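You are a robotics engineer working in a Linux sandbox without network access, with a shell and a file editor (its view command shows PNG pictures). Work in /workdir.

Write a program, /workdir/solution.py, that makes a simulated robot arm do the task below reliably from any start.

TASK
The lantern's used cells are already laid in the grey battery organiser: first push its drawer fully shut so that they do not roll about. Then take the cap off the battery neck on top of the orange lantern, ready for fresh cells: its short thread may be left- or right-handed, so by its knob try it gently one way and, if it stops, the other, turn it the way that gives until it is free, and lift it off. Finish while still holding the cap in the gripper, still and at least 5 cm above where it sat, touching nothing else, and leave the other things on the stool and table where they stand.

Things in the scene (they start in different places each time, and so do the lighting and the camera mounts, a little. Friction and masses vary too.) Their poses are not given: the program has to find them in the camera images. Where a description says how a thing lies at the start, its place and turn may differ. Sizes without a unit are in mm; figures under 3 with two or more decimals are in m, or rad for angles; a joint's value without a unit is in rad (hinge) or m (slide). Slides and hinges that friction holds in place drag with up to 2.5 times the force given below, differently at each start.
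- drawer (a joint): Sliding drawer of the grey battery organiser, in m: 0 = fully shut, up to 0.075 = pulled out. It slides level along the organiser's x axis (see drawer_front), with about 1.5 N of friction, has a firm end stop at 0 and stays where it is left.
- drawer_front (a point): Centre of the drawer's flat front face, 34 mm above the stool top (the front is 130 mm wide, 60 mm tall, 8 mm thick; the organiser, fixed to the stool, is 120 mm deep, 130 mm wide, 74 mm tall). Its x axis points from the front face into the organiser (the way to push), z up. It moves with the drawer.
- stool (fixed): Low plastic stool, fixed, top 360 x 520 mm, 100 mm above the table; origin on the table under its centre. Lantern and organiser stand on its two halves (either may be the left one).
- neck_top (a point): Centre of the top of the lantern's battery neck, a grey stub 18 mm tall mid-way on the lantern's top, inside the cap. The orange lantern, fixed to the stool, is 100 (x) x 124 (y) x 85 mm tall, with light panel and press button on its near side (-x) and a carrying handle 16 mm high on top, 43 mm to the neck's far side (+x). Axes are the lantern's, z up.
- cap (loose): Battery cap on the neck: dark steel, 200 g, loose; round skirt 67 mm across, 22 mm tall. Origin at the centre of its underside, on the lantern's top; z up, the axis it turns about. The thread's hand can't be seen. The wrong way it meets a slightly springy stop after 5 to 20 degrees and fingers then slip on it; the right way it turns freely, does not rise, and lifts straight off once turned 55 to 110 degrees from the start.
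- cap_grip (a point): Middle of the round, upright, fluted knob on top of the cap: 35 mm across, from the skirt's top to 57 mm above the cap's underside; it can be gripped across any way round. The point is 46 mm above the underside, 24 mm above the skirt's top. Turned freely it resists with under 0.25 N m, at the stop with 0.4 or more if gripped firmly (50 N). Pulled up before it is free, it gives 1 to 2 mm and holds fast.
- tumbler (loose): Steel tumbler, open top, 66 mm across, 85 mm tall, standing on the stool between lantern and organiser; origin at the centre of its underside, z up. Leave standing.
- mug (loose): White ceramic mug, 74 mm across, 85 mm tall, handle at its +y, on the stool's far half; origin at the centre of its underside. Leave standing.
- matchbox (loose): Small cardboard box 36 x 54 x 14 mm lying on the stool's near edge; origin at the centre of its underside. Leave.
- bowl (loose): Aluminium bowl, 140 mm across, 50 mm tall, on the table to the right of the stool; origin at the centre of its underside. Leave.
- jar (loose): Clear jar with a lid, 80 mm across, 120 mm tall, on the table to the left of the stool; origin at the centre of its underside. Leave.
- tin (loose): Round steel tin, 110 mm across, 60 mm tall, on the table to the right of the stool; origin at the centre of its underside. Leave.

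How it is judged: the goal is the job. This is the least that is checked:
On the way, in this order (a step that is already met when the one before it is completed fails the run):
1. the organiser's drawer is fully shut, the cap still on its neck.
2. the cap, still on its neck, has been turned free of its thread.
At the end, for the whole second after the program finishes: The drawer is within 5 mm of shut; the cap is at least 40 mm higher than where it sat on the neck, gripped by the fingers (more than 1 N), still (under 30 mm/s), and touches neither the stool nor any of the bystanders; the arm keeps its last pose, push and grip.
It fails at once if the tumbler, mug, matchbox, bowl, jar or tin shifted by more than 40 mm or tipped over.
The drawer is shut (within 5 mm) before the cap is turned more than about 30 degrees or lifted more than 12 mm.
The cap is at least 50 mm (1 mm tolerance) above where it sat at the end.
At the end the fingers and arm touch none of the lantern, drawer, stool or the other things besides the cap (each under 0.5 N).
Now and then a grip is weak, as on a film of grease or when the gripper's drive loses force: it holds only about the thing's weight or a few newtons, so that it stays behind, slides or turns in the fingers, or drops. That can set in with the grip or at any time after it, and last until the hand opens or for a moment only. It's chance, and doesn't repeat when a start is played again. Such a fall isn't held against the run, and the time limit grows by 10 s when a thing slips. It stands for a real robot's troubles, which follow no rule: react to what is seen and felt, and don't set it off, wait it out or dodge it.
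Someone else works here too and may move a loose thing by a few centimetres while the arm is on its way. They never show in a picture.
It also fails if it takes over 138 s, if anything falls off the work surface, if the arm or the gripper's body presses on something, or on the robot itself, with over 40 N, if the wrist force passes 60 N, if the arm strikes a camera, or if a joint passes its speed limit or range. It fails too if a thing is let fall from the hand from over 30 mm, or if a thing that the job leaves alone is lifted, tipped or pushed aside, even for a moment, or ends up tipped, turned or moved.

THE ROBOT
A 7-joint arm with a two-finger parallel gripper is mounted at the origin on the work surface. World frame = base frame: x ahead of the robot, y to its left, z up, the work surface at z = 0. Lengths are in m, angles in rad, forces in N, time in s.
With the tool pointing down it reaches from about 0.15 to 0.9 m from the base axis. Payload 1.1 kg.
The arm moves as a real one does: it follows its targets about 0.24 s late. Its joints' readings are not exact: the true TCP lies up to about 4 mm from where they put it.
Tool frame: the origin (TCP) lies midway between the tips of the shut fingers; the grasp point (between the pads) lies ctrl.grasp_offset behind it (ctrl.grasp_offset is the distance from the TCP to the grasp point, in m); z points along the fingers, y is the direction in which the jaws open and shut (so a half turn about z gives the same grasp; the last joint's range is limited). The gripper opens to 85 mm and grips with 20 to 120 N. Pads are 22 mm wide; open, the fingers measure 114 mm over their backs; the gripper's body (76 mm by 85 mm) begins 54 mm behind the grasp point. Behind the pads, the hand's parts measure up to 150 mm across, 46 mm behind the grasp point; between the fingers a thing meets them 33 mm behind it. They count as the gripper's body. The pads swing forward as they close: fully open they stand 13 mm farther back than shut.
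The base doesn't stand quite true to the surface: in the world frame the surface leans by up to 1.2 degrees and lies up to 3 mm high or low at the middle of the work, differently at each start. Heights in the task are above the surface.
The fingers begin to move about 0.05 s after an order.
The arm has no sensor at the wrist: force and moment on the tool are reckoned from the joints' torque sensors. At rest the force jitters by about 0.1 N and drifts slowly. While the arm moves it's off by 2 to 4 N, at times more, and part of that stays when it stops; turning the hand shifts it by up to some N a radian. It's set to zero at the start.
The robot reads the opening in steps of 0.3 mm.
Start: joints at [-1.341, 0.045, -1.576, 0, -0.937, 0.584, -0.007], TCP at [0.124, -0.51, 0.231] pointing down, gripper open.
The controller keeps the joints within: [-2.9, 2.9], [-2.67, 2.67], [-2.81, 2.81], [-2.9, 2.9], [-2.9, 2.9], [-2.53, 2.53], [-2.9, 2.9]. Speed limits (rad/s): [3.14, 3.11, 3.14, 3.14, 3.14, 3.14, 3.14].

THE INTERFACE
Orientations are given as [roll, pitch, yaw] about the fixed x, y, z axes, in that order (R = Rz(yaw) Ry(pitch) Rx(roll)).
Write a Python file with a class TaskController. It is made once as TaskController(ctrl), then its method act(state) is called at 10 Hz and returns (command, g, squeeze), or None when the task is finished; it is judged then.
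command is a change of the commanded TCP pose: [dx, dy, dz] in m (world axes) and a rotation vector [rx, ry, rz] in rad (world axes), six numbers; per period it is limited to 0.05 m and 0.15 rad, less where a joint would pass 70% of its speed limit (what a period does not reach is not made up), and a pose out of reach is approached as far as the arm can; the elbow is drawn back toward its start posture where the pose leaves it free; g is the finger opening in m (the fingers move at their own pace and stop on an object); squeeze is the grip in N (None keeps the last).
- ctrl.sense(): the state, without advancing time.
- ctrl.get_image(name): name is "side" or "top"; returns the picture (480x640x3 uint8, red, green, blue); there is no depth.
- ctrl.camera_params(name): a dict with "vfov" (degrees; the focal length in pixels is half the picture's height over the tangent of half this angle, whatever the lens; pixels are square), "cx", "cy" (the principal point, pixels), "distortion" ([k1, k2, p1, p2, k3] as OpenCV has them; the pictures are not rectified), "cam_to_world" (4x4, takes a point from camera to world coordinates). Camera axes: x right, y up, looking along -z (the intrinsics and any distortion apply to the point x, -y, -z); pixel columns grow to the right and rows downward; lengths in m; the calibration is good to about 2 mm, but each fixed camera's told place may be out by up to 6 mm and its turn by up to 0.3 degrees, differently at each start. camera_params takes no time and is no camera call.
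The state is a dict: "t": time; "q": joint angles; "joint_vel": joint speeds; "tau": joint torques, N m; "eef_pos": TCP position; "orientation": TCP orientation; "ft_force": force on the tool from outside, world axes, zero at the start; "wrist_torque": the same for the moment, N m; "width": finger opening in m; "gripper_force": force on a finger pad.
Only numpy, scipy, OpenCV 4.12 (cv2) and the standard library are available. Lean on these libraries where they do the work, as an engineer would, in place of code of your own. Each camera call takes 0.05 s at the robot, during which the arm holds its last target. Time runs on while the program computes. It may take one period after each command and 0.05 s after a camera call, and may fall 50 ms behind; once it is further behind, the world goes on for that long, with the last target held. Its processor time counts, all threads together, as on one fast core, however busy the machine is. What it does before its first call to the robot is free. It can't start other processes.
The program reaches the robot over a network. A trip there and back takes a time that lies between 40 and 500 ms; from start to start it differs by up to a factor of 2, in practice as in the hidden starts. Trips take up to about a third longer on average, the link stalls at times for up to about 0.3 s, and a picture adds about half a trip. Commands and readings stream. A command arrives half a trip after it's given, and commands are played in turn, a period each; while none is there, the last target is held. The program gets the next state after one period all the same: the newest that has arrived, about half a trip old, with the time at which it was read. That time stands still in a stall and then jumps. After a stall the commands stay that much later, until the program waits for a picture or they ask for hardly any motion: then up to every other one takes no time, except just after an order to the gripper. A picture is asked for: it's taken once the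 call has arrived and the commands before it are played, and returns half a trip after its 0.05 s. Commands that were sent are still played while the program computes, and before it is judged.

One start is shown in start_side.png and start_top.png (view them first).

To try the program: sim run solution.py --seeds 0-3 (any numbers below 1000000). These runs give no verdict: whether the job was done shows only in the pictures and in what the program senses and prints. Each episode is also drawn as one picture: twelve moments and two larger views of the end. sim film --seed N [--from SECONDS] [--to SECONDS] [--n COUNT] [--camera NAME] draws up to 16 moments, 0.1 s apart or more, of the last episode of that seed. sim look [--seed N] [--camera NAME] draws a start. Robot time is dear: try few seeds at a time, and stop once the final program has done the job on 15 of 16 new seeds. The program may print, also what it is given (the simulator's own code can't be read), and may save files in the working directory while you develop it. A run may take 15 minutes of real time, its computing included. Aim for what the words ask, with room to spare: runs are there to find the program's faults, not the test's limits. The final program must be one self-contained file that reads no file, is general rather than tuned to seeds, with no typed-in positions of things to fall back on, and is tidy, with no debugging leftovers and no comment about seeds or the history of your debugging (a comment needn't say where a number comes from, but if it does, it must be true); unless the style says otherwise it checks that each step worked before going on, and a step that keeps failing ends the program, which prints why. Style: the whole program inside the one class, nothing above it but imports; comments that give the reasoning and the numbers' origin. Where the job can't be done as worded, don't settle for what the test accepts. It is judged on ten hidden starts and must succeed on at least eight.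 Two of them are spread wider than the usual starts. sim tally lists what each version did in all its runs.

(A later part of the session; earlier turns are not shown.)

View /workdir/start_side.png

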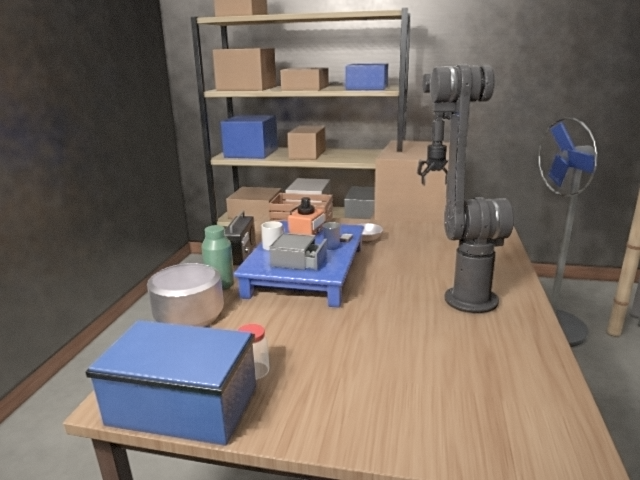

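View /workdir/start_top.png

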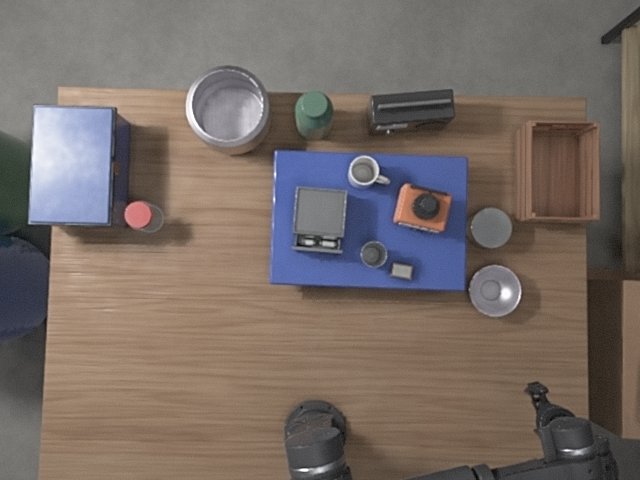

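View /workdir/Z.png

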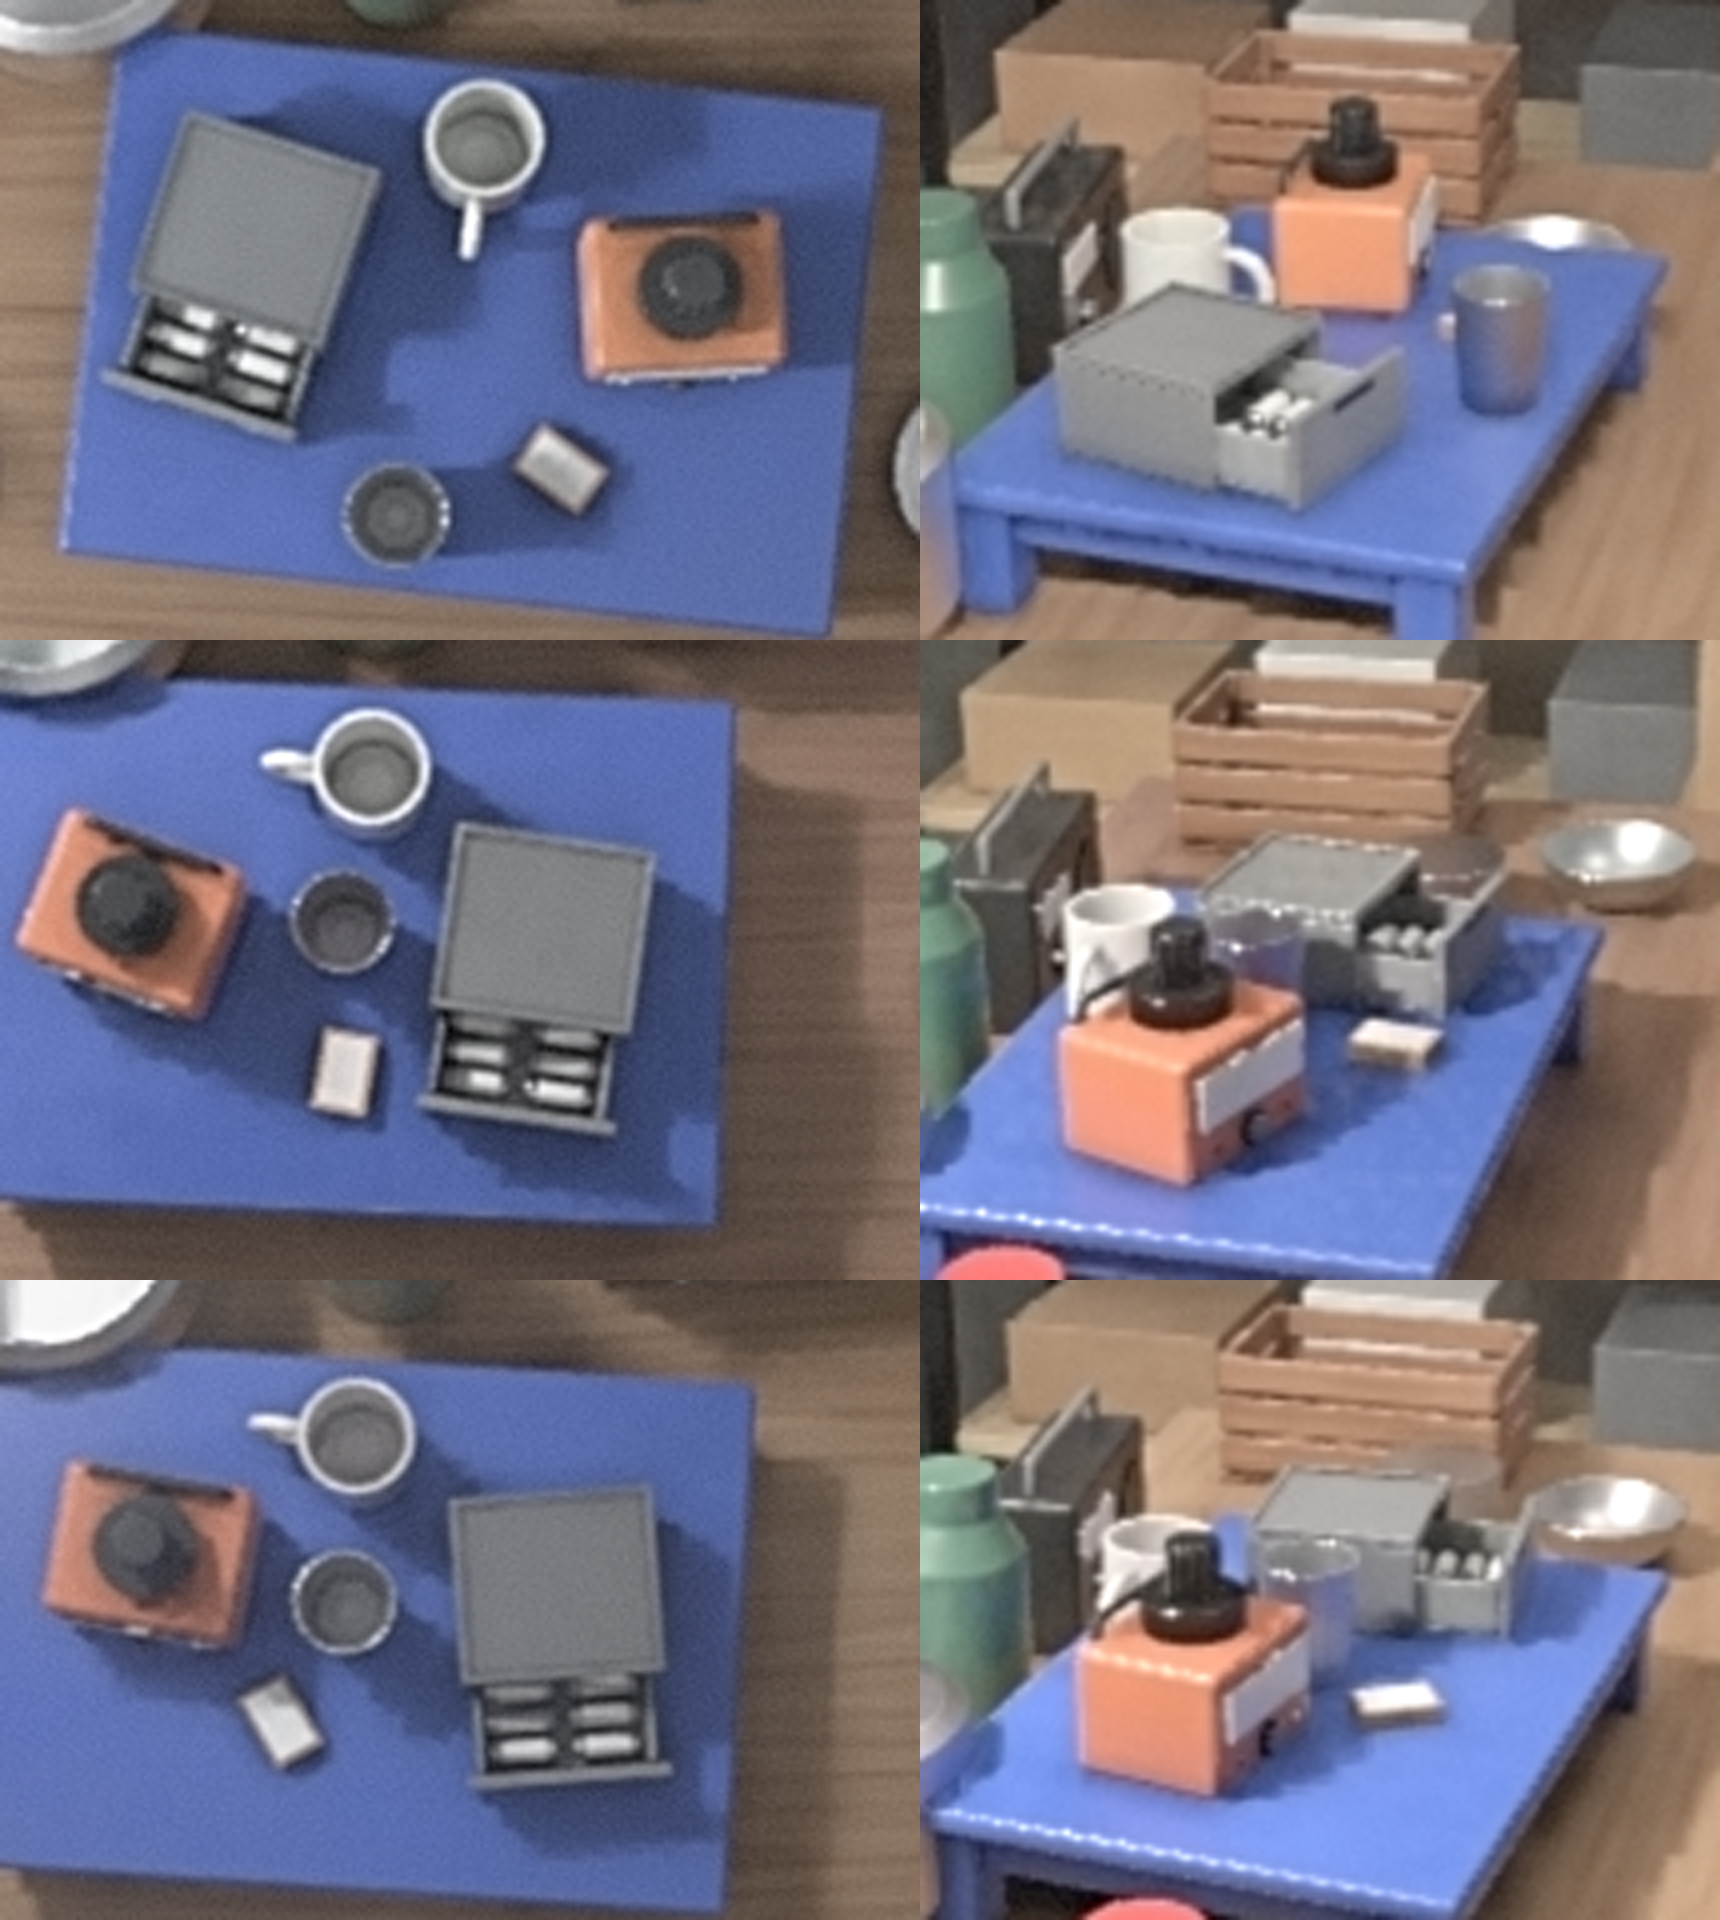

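```bash
cd /workdir; cat > vis.py <<'E'
import cv2
import numpy as np
from scipy.optimize import least_squares
from scipy.spatial.transform import Rotation


class TaskController:
    class Failed(Exception):
        """A step cannot be completed; the message says why."""

    # Sizes from the task description, in m.
    STOOL_Z = 0.100
    STOOL_AREA = 0.360 * 0.520
    BOX = (0.120, 0.130, 0.074)         # organiser: depth, width, height
    FRONT = (0.008, 0.004, 0.064)       # drawer front: thickness, bottom, top
    LANTERN = (0.100, 0.124, 0.085)
    SKIRT_R, SKIRT_H = 0.0335, 0.022
    KNOB_D, KNOB_TOP = 0.035, 0.057
    SEAT_Z = STOOL_Z + LANTERN[2]

    # The plan view: the top picture resampled on the plane of the stool's top,
    # rows along x and columns along y, over the arm's reach.
    PLAN_ORIGIN = np.array([0.10, -0.75])
    PLAN_SIZE = (1000, 600)
    PLAN_STEP = 0.0015

    def camera(self, name):
        """OpenCV intrinsics, distortion, world-to-camera rotation and position."""
        p = self.ctrl.camera_params(name)
        f = 240 / np.tan(np.radians(p["vfov"]) / 2)
        K = np.array([[f, 0, p["cx"]], [0, f, p["cy"]], [0, 0, 1]])
        T = np.asarray(p["cam_to_world"])
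        return K, np.asarray(p["distortion"], float), (T[:3, :3] * [1, -1, -1]).T, T[:3, 3]

    def plan_view(self):
        K, dist, R, eye = self.camera("top")
        s = self.PLAN_STEP
        corner = np.append(self.PLAN_ORIGIN, self.STOOL_Z) - eye
        H = R @ np.column_stack([[0, s, 0], [s, 0, 0], corner])
        maps = cv2.initUndistortRectifyMap(K, dist, np.linalg.inv(H), np.eye(3), self.PLAN_SIZE, cv2.CV_32FC1)
        plan = cv2.remap(self.ctrl.get_image("top"), *maps, cv2.INTER_LINEAR)
        return cv2.GaussianBlur(plan.astype(np.float32), (0, 0), 1.0)

    def onto_plan(self, points):
        """Where points above the stool appear in the plan view (world x, y)."""
        eye = self.camera("top")[3]
        ray = np.atleast_2d(points) - eye
        return eye[:2] + ray[:, :2] * (self.STOOL_Z - eye[2]) / ray[:, 2:]

    def off_plan(self, xy, z):
        """The point at height z that appears at xy in the plan view."""
        eye = self.camera("top")[3]
        return eye[:2] + (xy - eye[:2]) * (z - eye[2]) / (self.STOOL_Z - eye[2])

    def disc(self, radius):
        n = 2 * round(radius / self.PLAN_STEP) + 1
        return cv2.getStructuringElement(cv2.MORPH_ELLIPSE, (n, n))

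    @staticmethod
    def outlines(mask):
        return cv2.findContours(mask.astype(np.uint8), cv2.RETR_EXTERNAL, cv2.CHAIN_APPROX_NONE)[0]

    def contour_xy(self, contour):
        return self.PLAN_ORIGIN + self.PLAN_STEP * contour[:, 0, ::-1]

    def segment(self, plan):
        """Masks of the stool's outline, of the orange things and of the grey things on it.

        Colour ratios are used, as they do not change with exposure or shadow.
        """
        r, g, b = cv2.split(plan)
        cool = (b - r) / (b + r + 10)
        blue = cool > 0.17
        hulls = [cv2.convexHull(c) for c in self.outlines(blue)]
        if not hulls:
            raise self.Failed("the stool is not in the top picture")
        hull = min(hulls, key=lambda h: abs(cv2.contourArea(h) * self.PLAN_STEP ** 2 - self.STOOL_AREA))
        stool = cv2.fillConvexPoly(np.zeros(blue.shape, np.uint8), hull, 1) > 0
        half = np.median(cool[stool & blue]) / 2
        orange = stool & (cool < -0.2) & ((r - g) / (r + g + 10) > 0.16)
        grey = stool & (cool < half) & (cool > -0.12)
        return stool, orange, grey

    @staticmethod
    def corners(x, y, yaw, xs, width, zs):
        local = np.array([[a, b, c] for a in xs for b in (-width / 2, width / 2) for c in zs])
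        return Rotation.from_euler("z", yaw).apply(local) + [x, y, 0]

    def lantern_shape(self, p):
        d, w, h = self.LANTERN
        return self.corners(*p, (-d / 2, d / 2), w, (self.STOOL_Z, self.STOOL_Z + h))

    def organiser_shape(self, p):
        """p: x, y of the shut drawer's face, yaw of the push, opening."""
        d, w, h = self.BOX
        t, low, high = self.FRONT
        z = self.STOOL_Z
        return np.vstack([self.corners(*p[:3], (t, t + d), w, (z, z + h)),
                          self.corners(*p[:3], (-p[3], t - p[3]), w, (z + low, z + high))])

    def fit_outline(self, shape, guess, points):
        """Fit the silhouette of shape(p) to outline points; returns p and the share that fits."""
        def distances(p):
            flat = self.onto_plan(shape(p))
            hull = flat[cv2.convexHull(flat.astype(np.float32), returnPoints=False).ravel()]
            edge = np.roll(hull, -1, axis=0) - hull
            normal = edge[:, ::-1] * [1, -1] / np.linalg.norm(edge, axis=1, keepdims=True)
            return (points @ normal.T - np.sum(hull * normal, axis=1)).max(axis=1)

        fit = least_squares(distances, guess, loss="cauchy", f_scale=0.002, max_nfev=30,
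                            x_scale=[1, 1, 10, 1][:len(guess)])
        return fit.x, np.mean(np.abs(fit.fun) < 0.005)

    def rectangle(self, points):
        """Centre, yaw (within 45 degrees of straight ahead) and depth of an outline."""
        yaw = np.radians((cv2.minAreaRect(points.astype(np.float32))[2] + 45) % 90 - 45)
        axes = np.array([[np.cos(yaw), np.sin(yaw)], [-np.sin(yaw), np.cos(yaw)]])
        local = points @ axes.T
        return (local.min(0) + local.max(0)) / 2 @ axes, yaw, np.ptp(local[:, 0])

    def find_organiser(self, grey):
        # The mug and the tumbler are at most 74 mm across, so a 96 mm disc fits only in the organiser.
        solid = np.zeros(grey.shape, np.uint8)
        cv2.drawContours(solid, self.outlines(grey), -1, 1, cv2.FILLED)
        inside = cv2.distanceTransform(solid, cv2.DIST_L2, 5) > 0.048 / self.PLAN_STEP
        if not inside.any():
            raise self.Failed("the organiser is not in the top picture")
        core = max(self.outlines(inside), key=len)
        centre, yaw, depth = self.rectangle(self.contour_xy(core))
        depth += 2 * 0.048
        axis = np.array([np.cos(yaw), np.sin(yaw)])
        length = self.BOX[0] + self.FRONT[0]
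        face = self.off_plan(centre + axis * (depth / 2 - length), self.STOOL_Z + self.BOX[2] / 2)
        # A 96 mm disc swept over the core covers the organiser but for its corners (20 mm more).
        away = cv2.distanceTransform(np.uint8(~inside), cv2.DIST_L2, 5) * self.PLAN_STEP
        edge = np.vstack(self.outlines(solid))
        edge = edge[away[edge[:, 0, 1], edge[:, 0, 0]] < 0.072]
        p, share = self.fit_outline(self.organiser_shape, [*face, yaw, depth - length], self.contour_xy(edge)[::3])
        self.dbg=share
        if share < 0.5 or not -0.012 < p[3] < 0.090:
            raise self.Failed("the grey outline does not match the organiser")
        return p

    def find_lantern(self, orange):
        patches = self.outlines(cv2.morphologyEx(np.uint8(orange), cv2.MORPH_OPEN, self.disc(0.003)))
        if not patches:
            raise self.Failed("the lantern is not in the top picture")
        points = self.contour_xy(max(patches, key=cv2.contourArea))
        centre, yaw, _ = self.rectangle(points)
        p, share = self.fit_outline(self.lantern_shape, [*self.off_plan(centre, self.SEAT_Z), yaw], points[::3])
        self.dbg2=share
        if share < 0.4:
            raise self.Failed("the orange outline does not match the lantern")
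        return p
E
cat > tv.py <<'E'
import pickle,cv2,numpy as np,time,sys,importlib
M=importlib.import_module(sys.argv[1])
class C:
    grasp_offset=.0187
    def __init__(s,d): s.d=d
    def get_image(s,n): return s.d[n][0]
    def camera_params(s,n): return s.d[n+'_p']
T=[]
for k in range(20):
    d=pickle.load(open(f'data/s{k}.pkl','rb'))
    t=object.__new__(M.TaskController);t.ctrl=C(d)
    t0=time.process_time()
    pl=t.plan_view();st,o,g=t.segment(pl)
    B=t.find_organiser(g);L=t.find_lantern(o)
    r,gg,b=cv2.split(pl);cool=(b-r)/(b+r+10);rg=(r-gg)/(r+gg+10)
    print(k,B.round(3),L.round(3),round(t.dbg,2),round(t.dbg2,2),round(time.process_time()-t0,2),np.median(cool[st]).round(2),np.median(cool[g]).round(2),np.median(cool[o]).round(2),np.median(rg[o]).round(2))
    im=np.clip(pl*1.2,0,255).astype(np.uint8)
    px=lambda p:np.round((t.onto_plan(p)-t.PLAN_ORIGIN)[:,::-1]/t.PLAN_STEP).astype(np.int32)
    for s in(t.organiser_shape(B),t.lantern_shape(L)): cv2.polylines(im,[cv2.convexHull(px(s))],True,(0,255,0),1)
    a=np.linspace(0,6.3,30);cv2.polylines(im,[px(np.c_[L[0]+.0335*np.cos(a),L[1]+.0335*np.sin(a),a*0+.207])],True,(255,255,0),1)
    c=np.argwhere(st).mean(0).astype(int)
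    T.append(im[c[0]-130:c[0]+130,c[1]-200:c[1]+200][::-1,::-1])
cv2.imwrite('T.png',np.vstack([np.hstack(T[i:i+4]) for i in range(0,20,4)])[...,::-1])
E
python3 tv.py vis
```

View /workdir/T.png

```text
Traceback (most recent call last):
  File "/workdir/tv.py", line 14, in <module>
    B=t.find_organiser(g);L=t.find_lantern(o)
  File "/workdir/vis.py", line 141, in find_organiser
    raise self.Failed("the grey outline does not match the organiser")
vis.TaskController.Failed: the grey outline does not match the organiser
```

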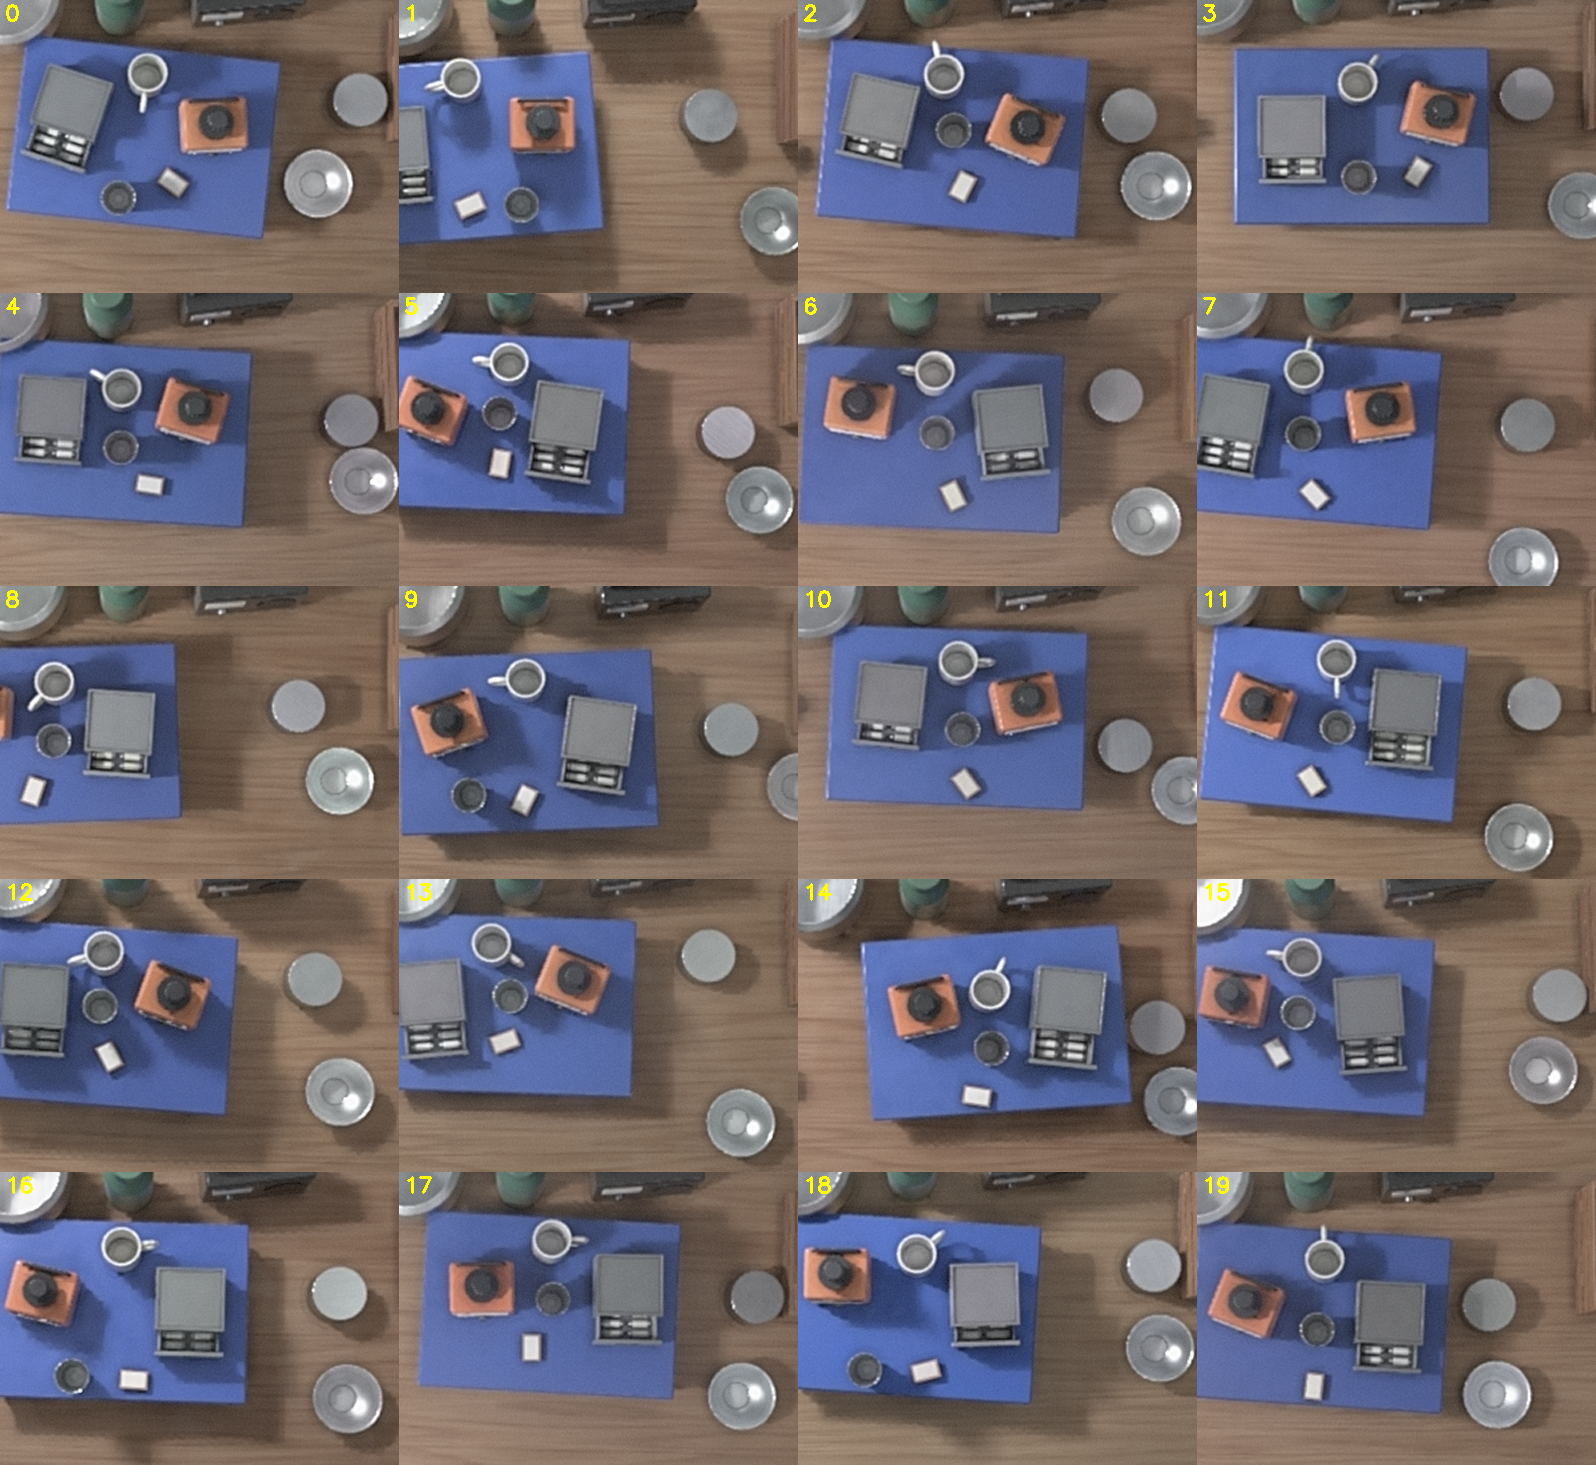

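```bash
cd /workdir; sed -i 's/        self.dbg=share/        self.dbg=share; print("init",face,yaw,depth-length,p,share)/; s/if share < 0.5 or not -0.012 < p\[3\] < 0.090/if False/' vis.py; sed -i 's/^    px=lambda/    im[g]=(im[g]*.5+[120,0,120]).astype(np.uint8)\n    px=lambda/' tv.py; python3 tv.py vis
```

View /workdir/T.png

```text
init [0.58814809 0.12903907] -0.30092029210603194 0.06684913638848247 [ 0.57956672  0.1323962  -0.32374428  0.05447457] 0.49586776859504134
Traceback (most recent call last):
  File "/workdir/tv.py", line 14, in <module>
    B=t.find_organiser(g);L=t.find_lantern(o)
                            ~~~~~~~~~~~~~~^^^
  File "/workdir/vis.py", line 153, in find_lantern
    raise self.Failed("the orange outline does not match the lantern")
vis.TaskController.Failed: the orange outline does not match the lantern
```

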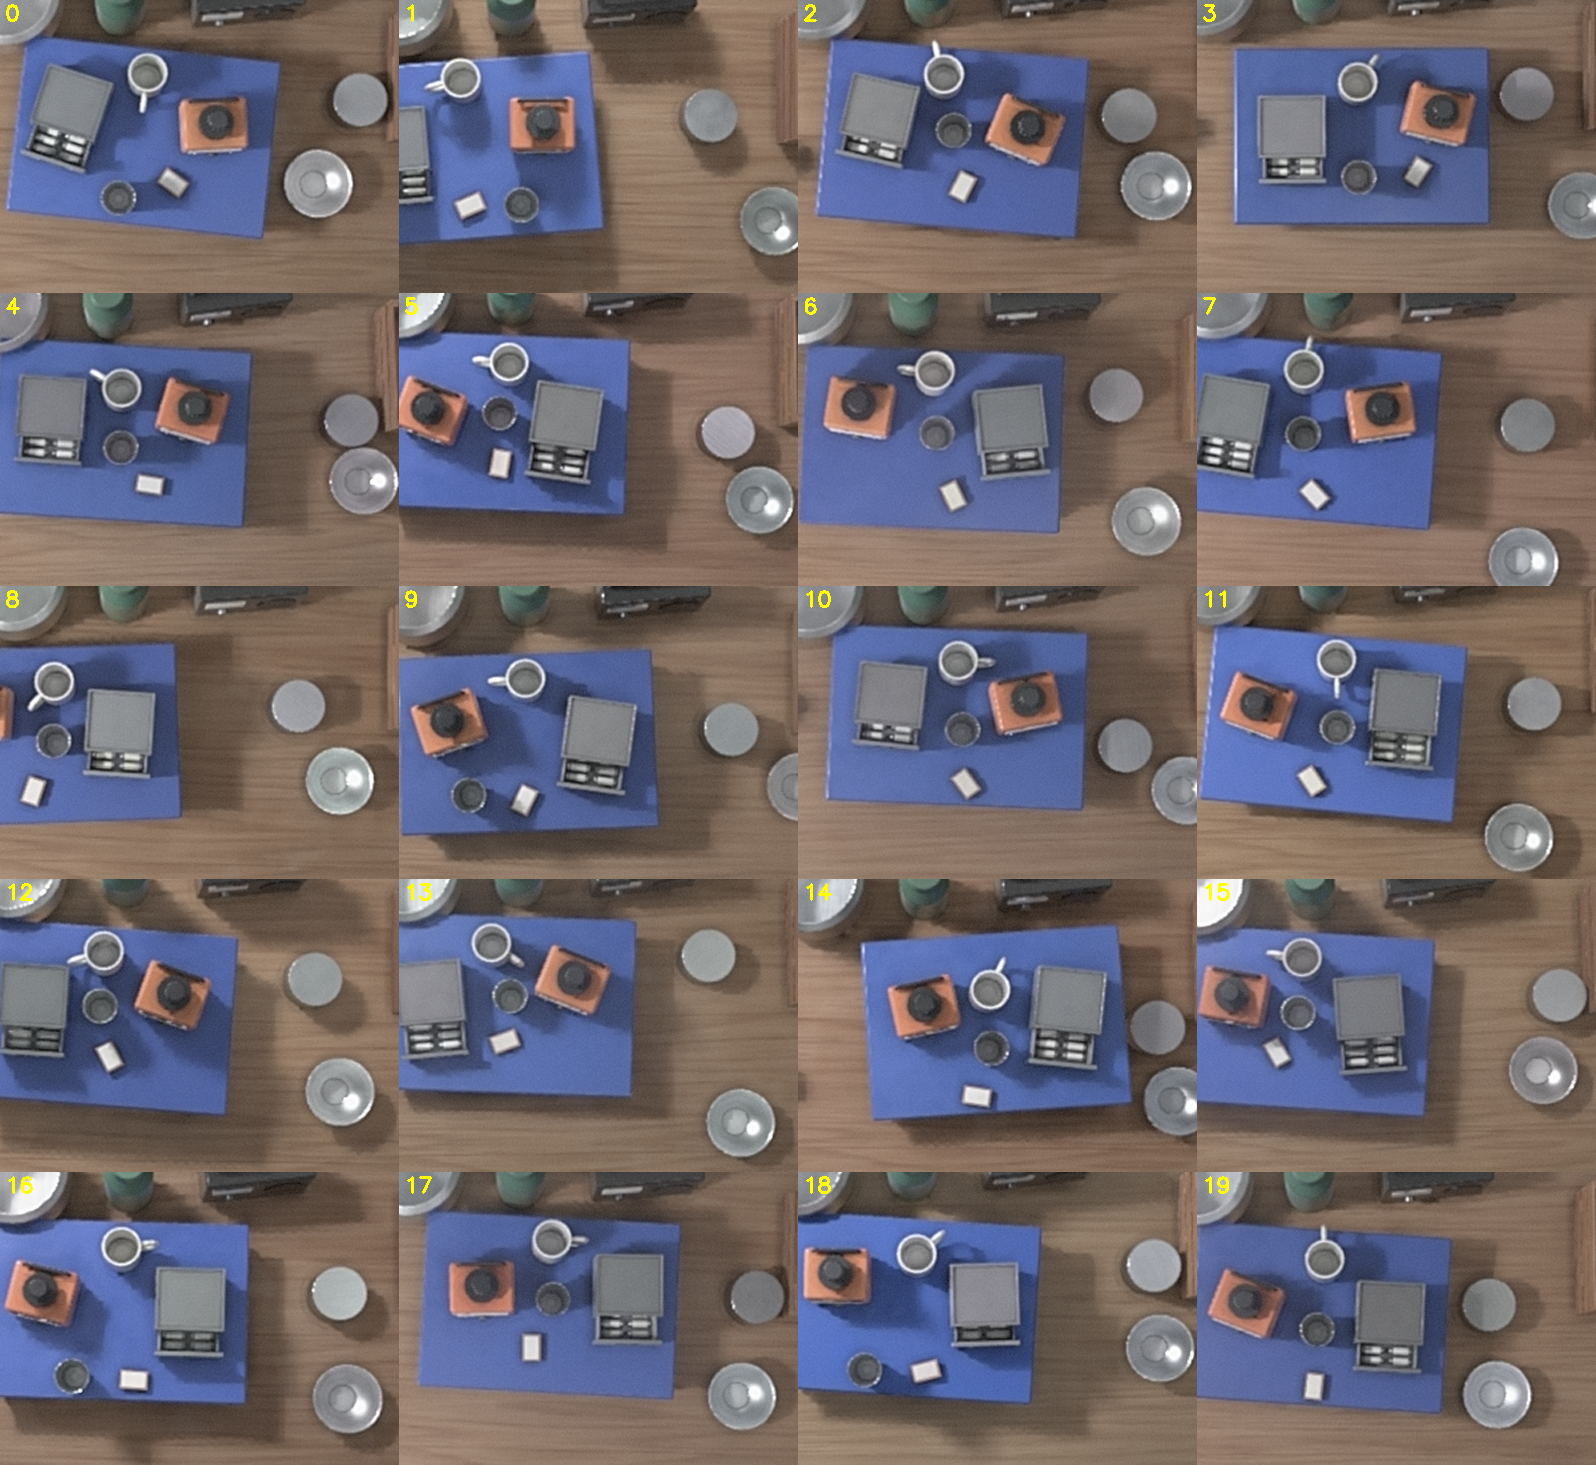

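```bash
cd /workdir; sed -i 's/if share < 0.4/if False/; s/; print("init".*//' vis.py;  sed -i 's/^    px=lambda/    im[o]=(im[o]*.5+[120,120,0]).astype(np.uint8)\n    px=lambda/' tv.py; python3 tv.py vis
```

View /workdir/T.png

```text
0 [ 0.58   0.132 -0.324  0.054] [ 0.583 -0.07   0.075] 0.5 0.35 0.13 0.29 0.03 -0.28 0.17
1 [0.501 0.25  0.098 0.054] [ 0.617 -0.042  0.031] 0.41 0.39 0.11 0.28 0.02 -0.27 0.18
2 [ 0.553  0.127 -0.221  0.029] [ 0.598 -0.164 -0.394] 0.5 0.38 0.08 0.28 0.01 -0.29 0.18
3 [0.505 0.054 0.016 0.04 ] [ 0.62  -0.225 -0.23 ] 0.49 0.39 0.07 0.25 0.02 -0.27 0.18
4 [ 0.573  0.147 -0.098  0.037] [ 0.62  -0.128 -0.322] 0.47 0.3 0.07 0.27 0.03 -0.27 0.19
5 [ 0.53  -0.079 -0.161  0.057] [ 0.614  0.165 -0.362] 0.49 0.37 0.1 0.28 0.01 -0.26 0.18
6 [ 0.552 -0.182  0.121  0.043] [ 0.651  0.096 -0.099] 0.5 0.41 0.09 0.24 0.02 -0.27 0.17
7 [ 0.548  0.213 -0.148  0.054] [ 0.636 -0.1    0.196] 0.41 0.55 0.08 0.3 0.02 -0.28 0.17
8 [ 0.513  0.022 -0.048  0.039] [ 0.608  0.285 -0.03 ] 0.5 0.44 0.07 0.26 0.02 -0.28 0.17
9 [ 0.515 -0.118 -0.123  0.049] [0.603 0.181 0.348] 0.5 0.56 0.08 0.26 0.01 -0.27 0.17
10 [ 0.568  0.1   -0.126  0.031] [ 0.622 -0.16   0.176] 0.49 0.39 0.07 0.27 0.02 -0.27 0.18
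11 [ 0.522 -0.132 -0.103  0.058] [ 0.59   0.136 -0.343] 0.48 0.37 0.08 0.3 0.02 -0.27 0.19
12 [ 0.531  0.207 -0.054  0.043] [ 0.592 -0.073 -0.338] 0.43 0.47 0.08 0.28 0.02 -0.28 0.18
13 [0.555 0.2   0.063 0.057] [ 0.66  -0.104  0.754] 0.51 0.46 0.13 0.25 0.02 -0.26 0.17
14 [ 0.554 -0.249 -0.097  0.057] [0.6   0.017 0.215] 0.47 0.3 0.07 0.29 0.02 -0.27 0.18
15 [ 0.532 -0.093  0.043  0.057] [ 0.608  0.194 -1.613] 0.48 0.4 0.12 0.25 0.03 -0.22 0.17
16 [ 0.531 -0.103 -0.021  0.039] [ 0.6    0.174 -0.249] 0.5 0.31 0.1 0.29 0.02 -0.26 0.18
17 [ 0.552 -0.198  0.019  0.044] [0.62  0.065 0.049] 0.51 0.3 0.1 0.26 0.02 -0.26 0.19
18 [ 0.523 -0.118  0.01   0.029] [ 0.624  0.158 -0.037] 0.51 0.29 0.1 0.34 0.02 -0.27 0.17
19 [ 0.515 -0.129 -0.057  0.044] [ 0.607  0.136 -0.361] 0.5 0.4 0.1 0.25 0.01 -0.24 0.18
```

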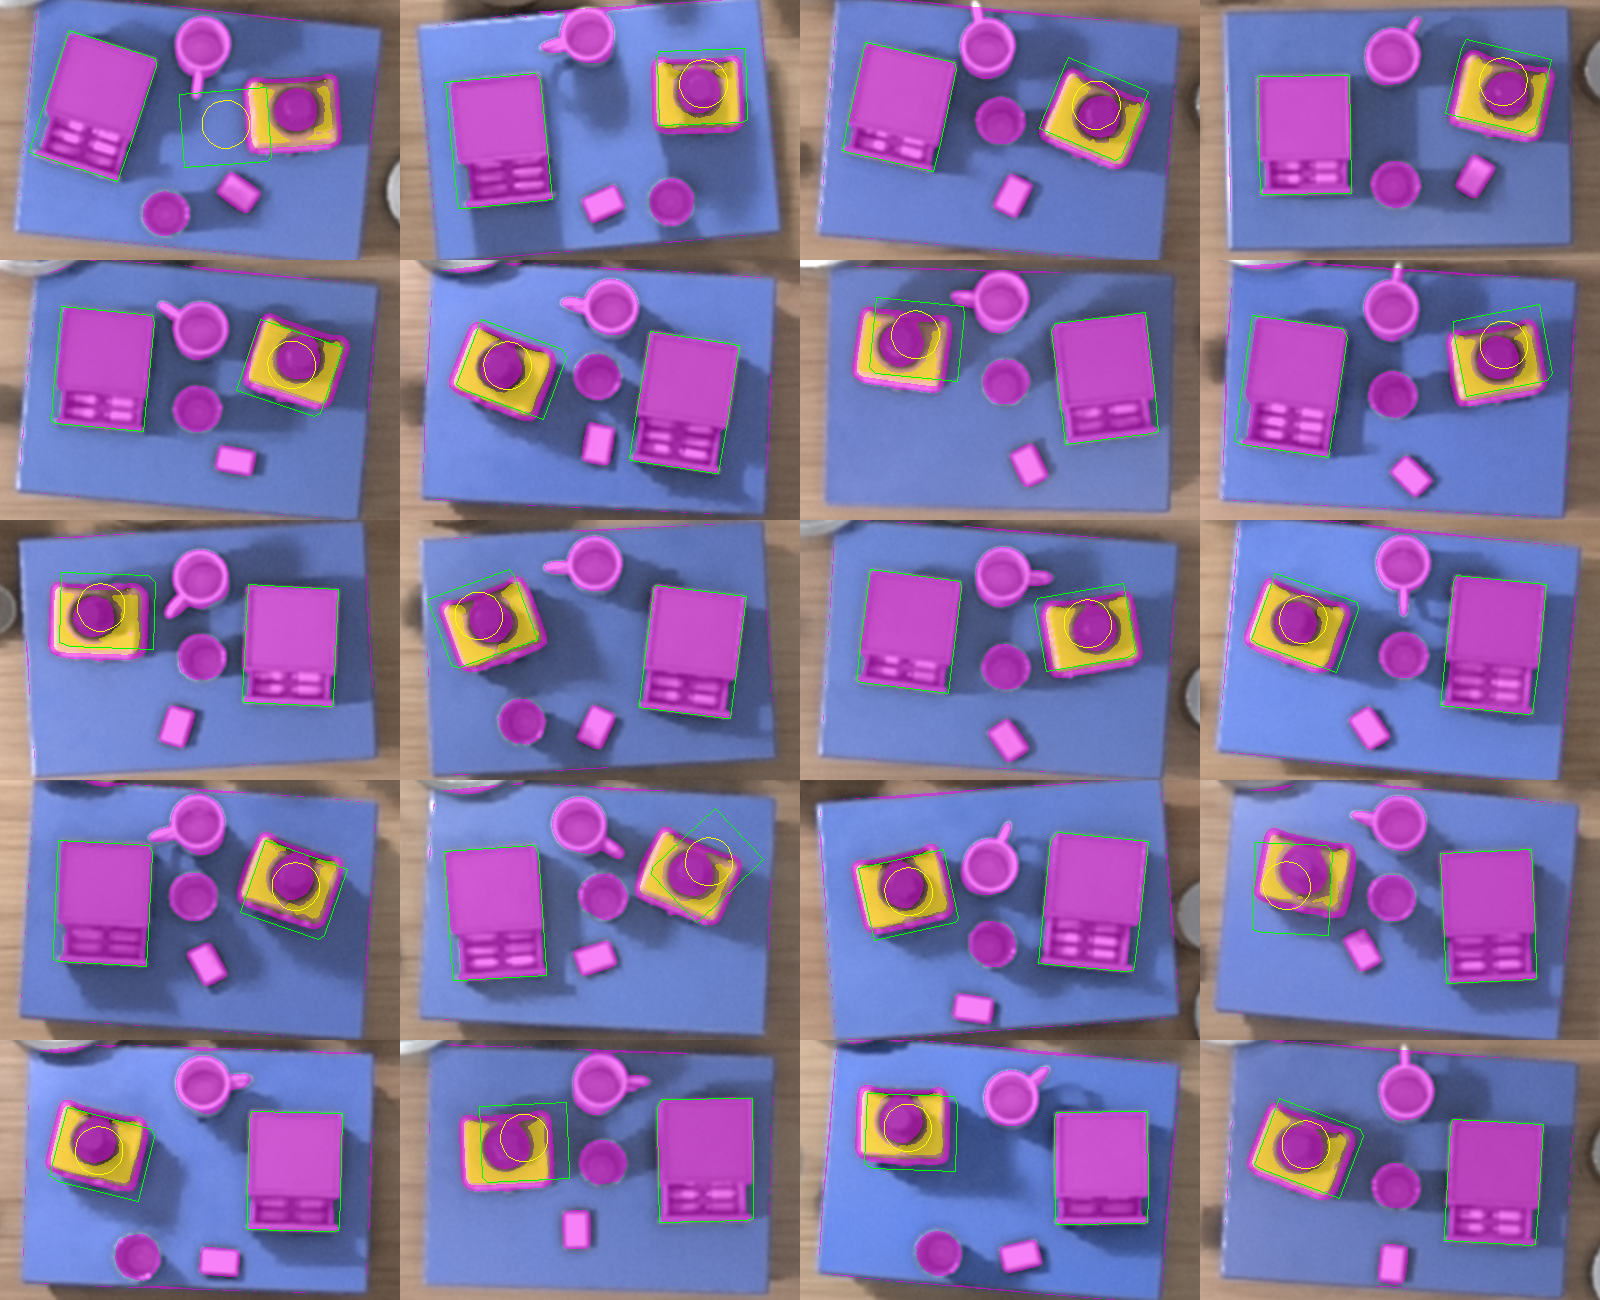

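```bash
cd /workdir; python3 - <<'E'
s=open('vis.py').read()
i=s.index('    def find_lantern')
s=s[:i]+'''    def find_cap(self, plan, region, z):
        """Axis of the cap standing at height z: the dark disc of the skirt's size within region."""
        z += self.SKIRT_H / 2
        radius = np.ptp(self.onto_plan([[0, 0, z], [self.SKIRT_R, 0, z]])[:, 0]) / self.PLAN_STEP
        r = np.hypot(*np.mgrid[-32:33, -32:33]) - radius
        inner, outer = (r > -4) & (r < 0), (r > 0) & (r < 4)
        bright = np.log(plan.max(axis=2) + 10)
        score = cv2.filter2D(bright, -1, outer / outer.sum() - inner / inner.sum())
        _, best, _, (col, row) = cv2.minMaxLoc(score, np.uint8(region))
        return self.off_plan(self.PLAN_ORIGIN + self.PLAN_STEP * np.array([row, col]), z), best

    def find_lantern(self, orange):
        patches = [c for c in self.outlines(orange) if cv2.contourArea(c) > 40]
        return cv2.fillConvexPoly(np.zeros(orange.shape, np.uint8), cv2.convexHull(np.vstack(patches)), 1) > 0
'''
s=s.replace('orange = stool & (cool < -0.2) & ((r - g) / (r + g + 10) > 0.16)','orange = stool & (cool < -0.15) & ((r - g) / (r + g + 10) > 0.13)')
s=s.replace('return fit.x, np.mean','print(np.percentile(fit.fun*1000,[5,25,50,75,95]).round(1),end="");return fit.x, np.mean').replace('f_scale=0.002','f_scale=0.005')
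open('vis.py','w').write(s)
s=open('tv.py').read()
s=s.replace('L=t.find_lantern(o)','L,t.dbg2=t.find_cap(pl,t.find_lantern(o),.185)').replace('(t.organiser_shape(B),t.lantern_shape(L))','(t.organiser_shape(B),)').replace('    im[g]=','    #im[g]=').replace('    im[o]=','    #im[o]=').replace(',np.median(cool[st])',',np.median(rg[~st&(cool<-.1)]).round(2),np.median(cool[~st&(cool<-.1)]).round(2),np.median(cool[st])')
open('tv.py','w').write(s)
E
python3 tv.py vis
```

View /workdir/T.png

```text
[ -7.4  -2.3   0.6 198.8 283.9]0 [ 0.579  0.131 -0.319  0.054] [ 0.604 -0.17 ] 0.47 0.4 0.14 0.08 -0.17 0.29 0.03 -0.25 0.16
[-10.5  -4.    0.7 207.  295.2]1 [0.501 0.246 0.087 0.053] [ 0.606 -0.035] 0.44 0.31 0.12 0.09 -0.17 0.28 0.02 -0.26 0.17
[ -6.7  -0.7   0.5 201.2 288.9]2 [ 0.553  0.128 -0.226  0.029] [ 0.582 -0.168] 0.5 0.46 0.11 0.09 -0.17 0.28 0.01 -0.27 0.17
[-6.800e+00 -1.000e-01  9.000e-01  2.097e+02  2.980e+02]3 [0.505 0.054 0.016 0.04 ] [ 0.602 -0.231] 0.49 0.4 0.11 0.08 -0.16 0.25 0.02 -0.26 0.17
[ -7.9  -2.3   0.5 195.  284. ]4 [ 0.573  0.144 -0.096  0.036] [ 0.629 -0.138] 0.48 0.35 0.12 0.08 -0.15 0.27 0.03 -0.26 0.18
[-7.000e+00 -1.000e-01  1.500e+00  1.807e+02  2.769e+02]5 [ 0.53  -0.079 -0.162  0.057] [0.611 0.177] 0.49 0.4 0.11 0.09 -0.16 0.28 0.01 -0.25 0.18
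[ -5.6  -0.4   0.7 206.4 294.4]6 [ 0.552 -0.182  0.125  0.043] [0.639 0.116] 0.5 0.39 0.13 0.09 -0.16 0.24 0.02 -0.24 0.16
[-10.   -3.6   0.8 201.2 290.9]7 [ 0.547  0.21  -0.155  0.054] [ 0.618 -0.093] 0.45 0.46 0.12 0.1 -0.16 0.3 0.02 -0.26 0.16
[-5.300e+00  1.000e-01  2.200e+00  2.057e+02  2.943e+02]8 [ 0.513  0.022 -0.048  0.039] [0.595 0.298] 0.5 0.49 0.12 0.09 -0.18 0.26 0.02 -0.26 0.16
[ -6.9  -0.4   1.2 210.  300.4]9 [ 0.515 -0.118 -0.121  0.049] [0.595 0.165] 0.5 0.37 0.11 0.08 -0.16 0.26 0.01 -0.26 0.17
[ -6.9  -0.7   0.6 184.8 271.1]10 [ 0.568  0.1   -0.128  0.031] [ 0.614 -0.172] 0.49 0.33 0.11 0.08 -0.15 0.27 0.02 -0.25 0.17
[ -7.9  -0.5   0.8 197.2 293.6]11 [ 0.522 -0.132 -0.107  0.058] [0.584 0.148] 0.49 0.39 0.11 0.09 -0.18 0.3 0.02 -0.26 0.18
[ -7.6  -2.8   0.4 183.6 274.5]12 [ 0.531  0.203 -0.049  0.043] [ 0.603 -0.069] 0.48 0.35 0.11 0.09 -0.17 0.28 0.02 -0.26 0.17
[-10.3  -1.7   0.4 191.7 287.5]13 [0.555 0.198 0.079 0.057] [ 0.643 -0.079] 0.47 0.35 0.13 0.08 -0.16 0.25 0.02 -0.24 0.16
[ -8.9  -0.7   0.4 182.9 280. ]14 [ 0.554 -0.248 -0.101  0.057] [0.606 0.025] 0.46 0.34 0.12 0.1 -0.18 0.29 0.02 -0.26 0.18
[ -7.9  -0.3   1.6 178.7 271.8]15 [ 0.533 -0.093  0.05   0.057] [0.629 0.172] 0.48 0.25 0.12 0.08 -0.17 0.25 0.03 -0.21 0.16
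[ -6.2  -0.4   1.1 205.2 296.3]16 [ 0.531 -0.103 -0.022  0.039] [0.612 0.182] 0.5 0.32 0.11 0.09 -0.17 0.29 0.02 -0.25 0.18
[-5.800e+00 -2.000e-01  1.100e+00  2.055e+02  2.963e+02]17 [ 0.552 -0.198  0.021  0.044] [0.608 0.091] 0.51 0.36 0.11 0.08 -0.15 0.26 0.02 -0.24 0.18
[-5.700e+00 -2.000e-01  1.100e+00  2.130e+02  2.974e+02]18 [ 0.523 -0.118  0.009  0.03 ] [0.632 0.168] 0.51 0.29 0.11 0.07 -0.15 0.34 0.02 -0.25 0.17
[-7.200e+00 -2.000e-01  9.000e-01  1.979e+02  2.903e+02]19 [ 0.515 -0.128 -0.057  0.044] [0.601 0.146] 0.5 0.31 0.11 0.09 -0.16 0.25 0.01 -0.23 0.17
```

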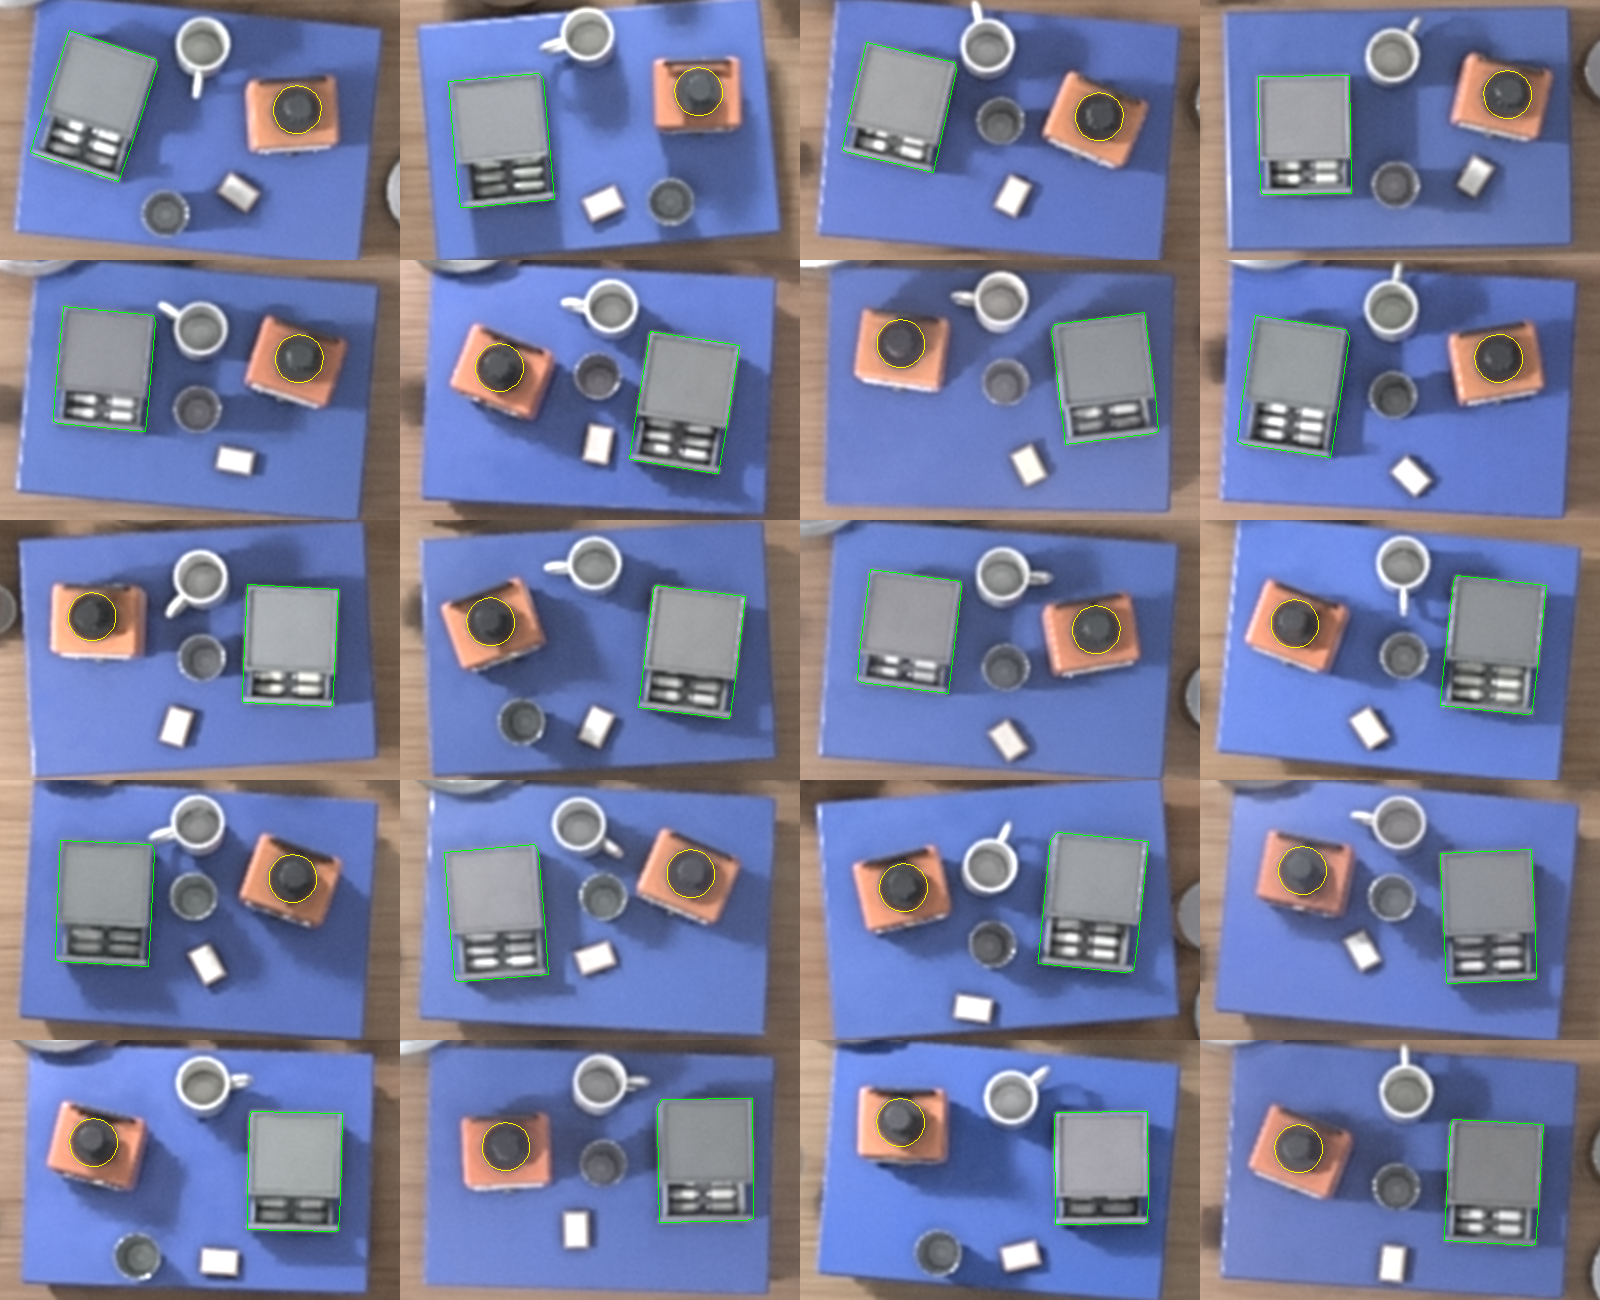

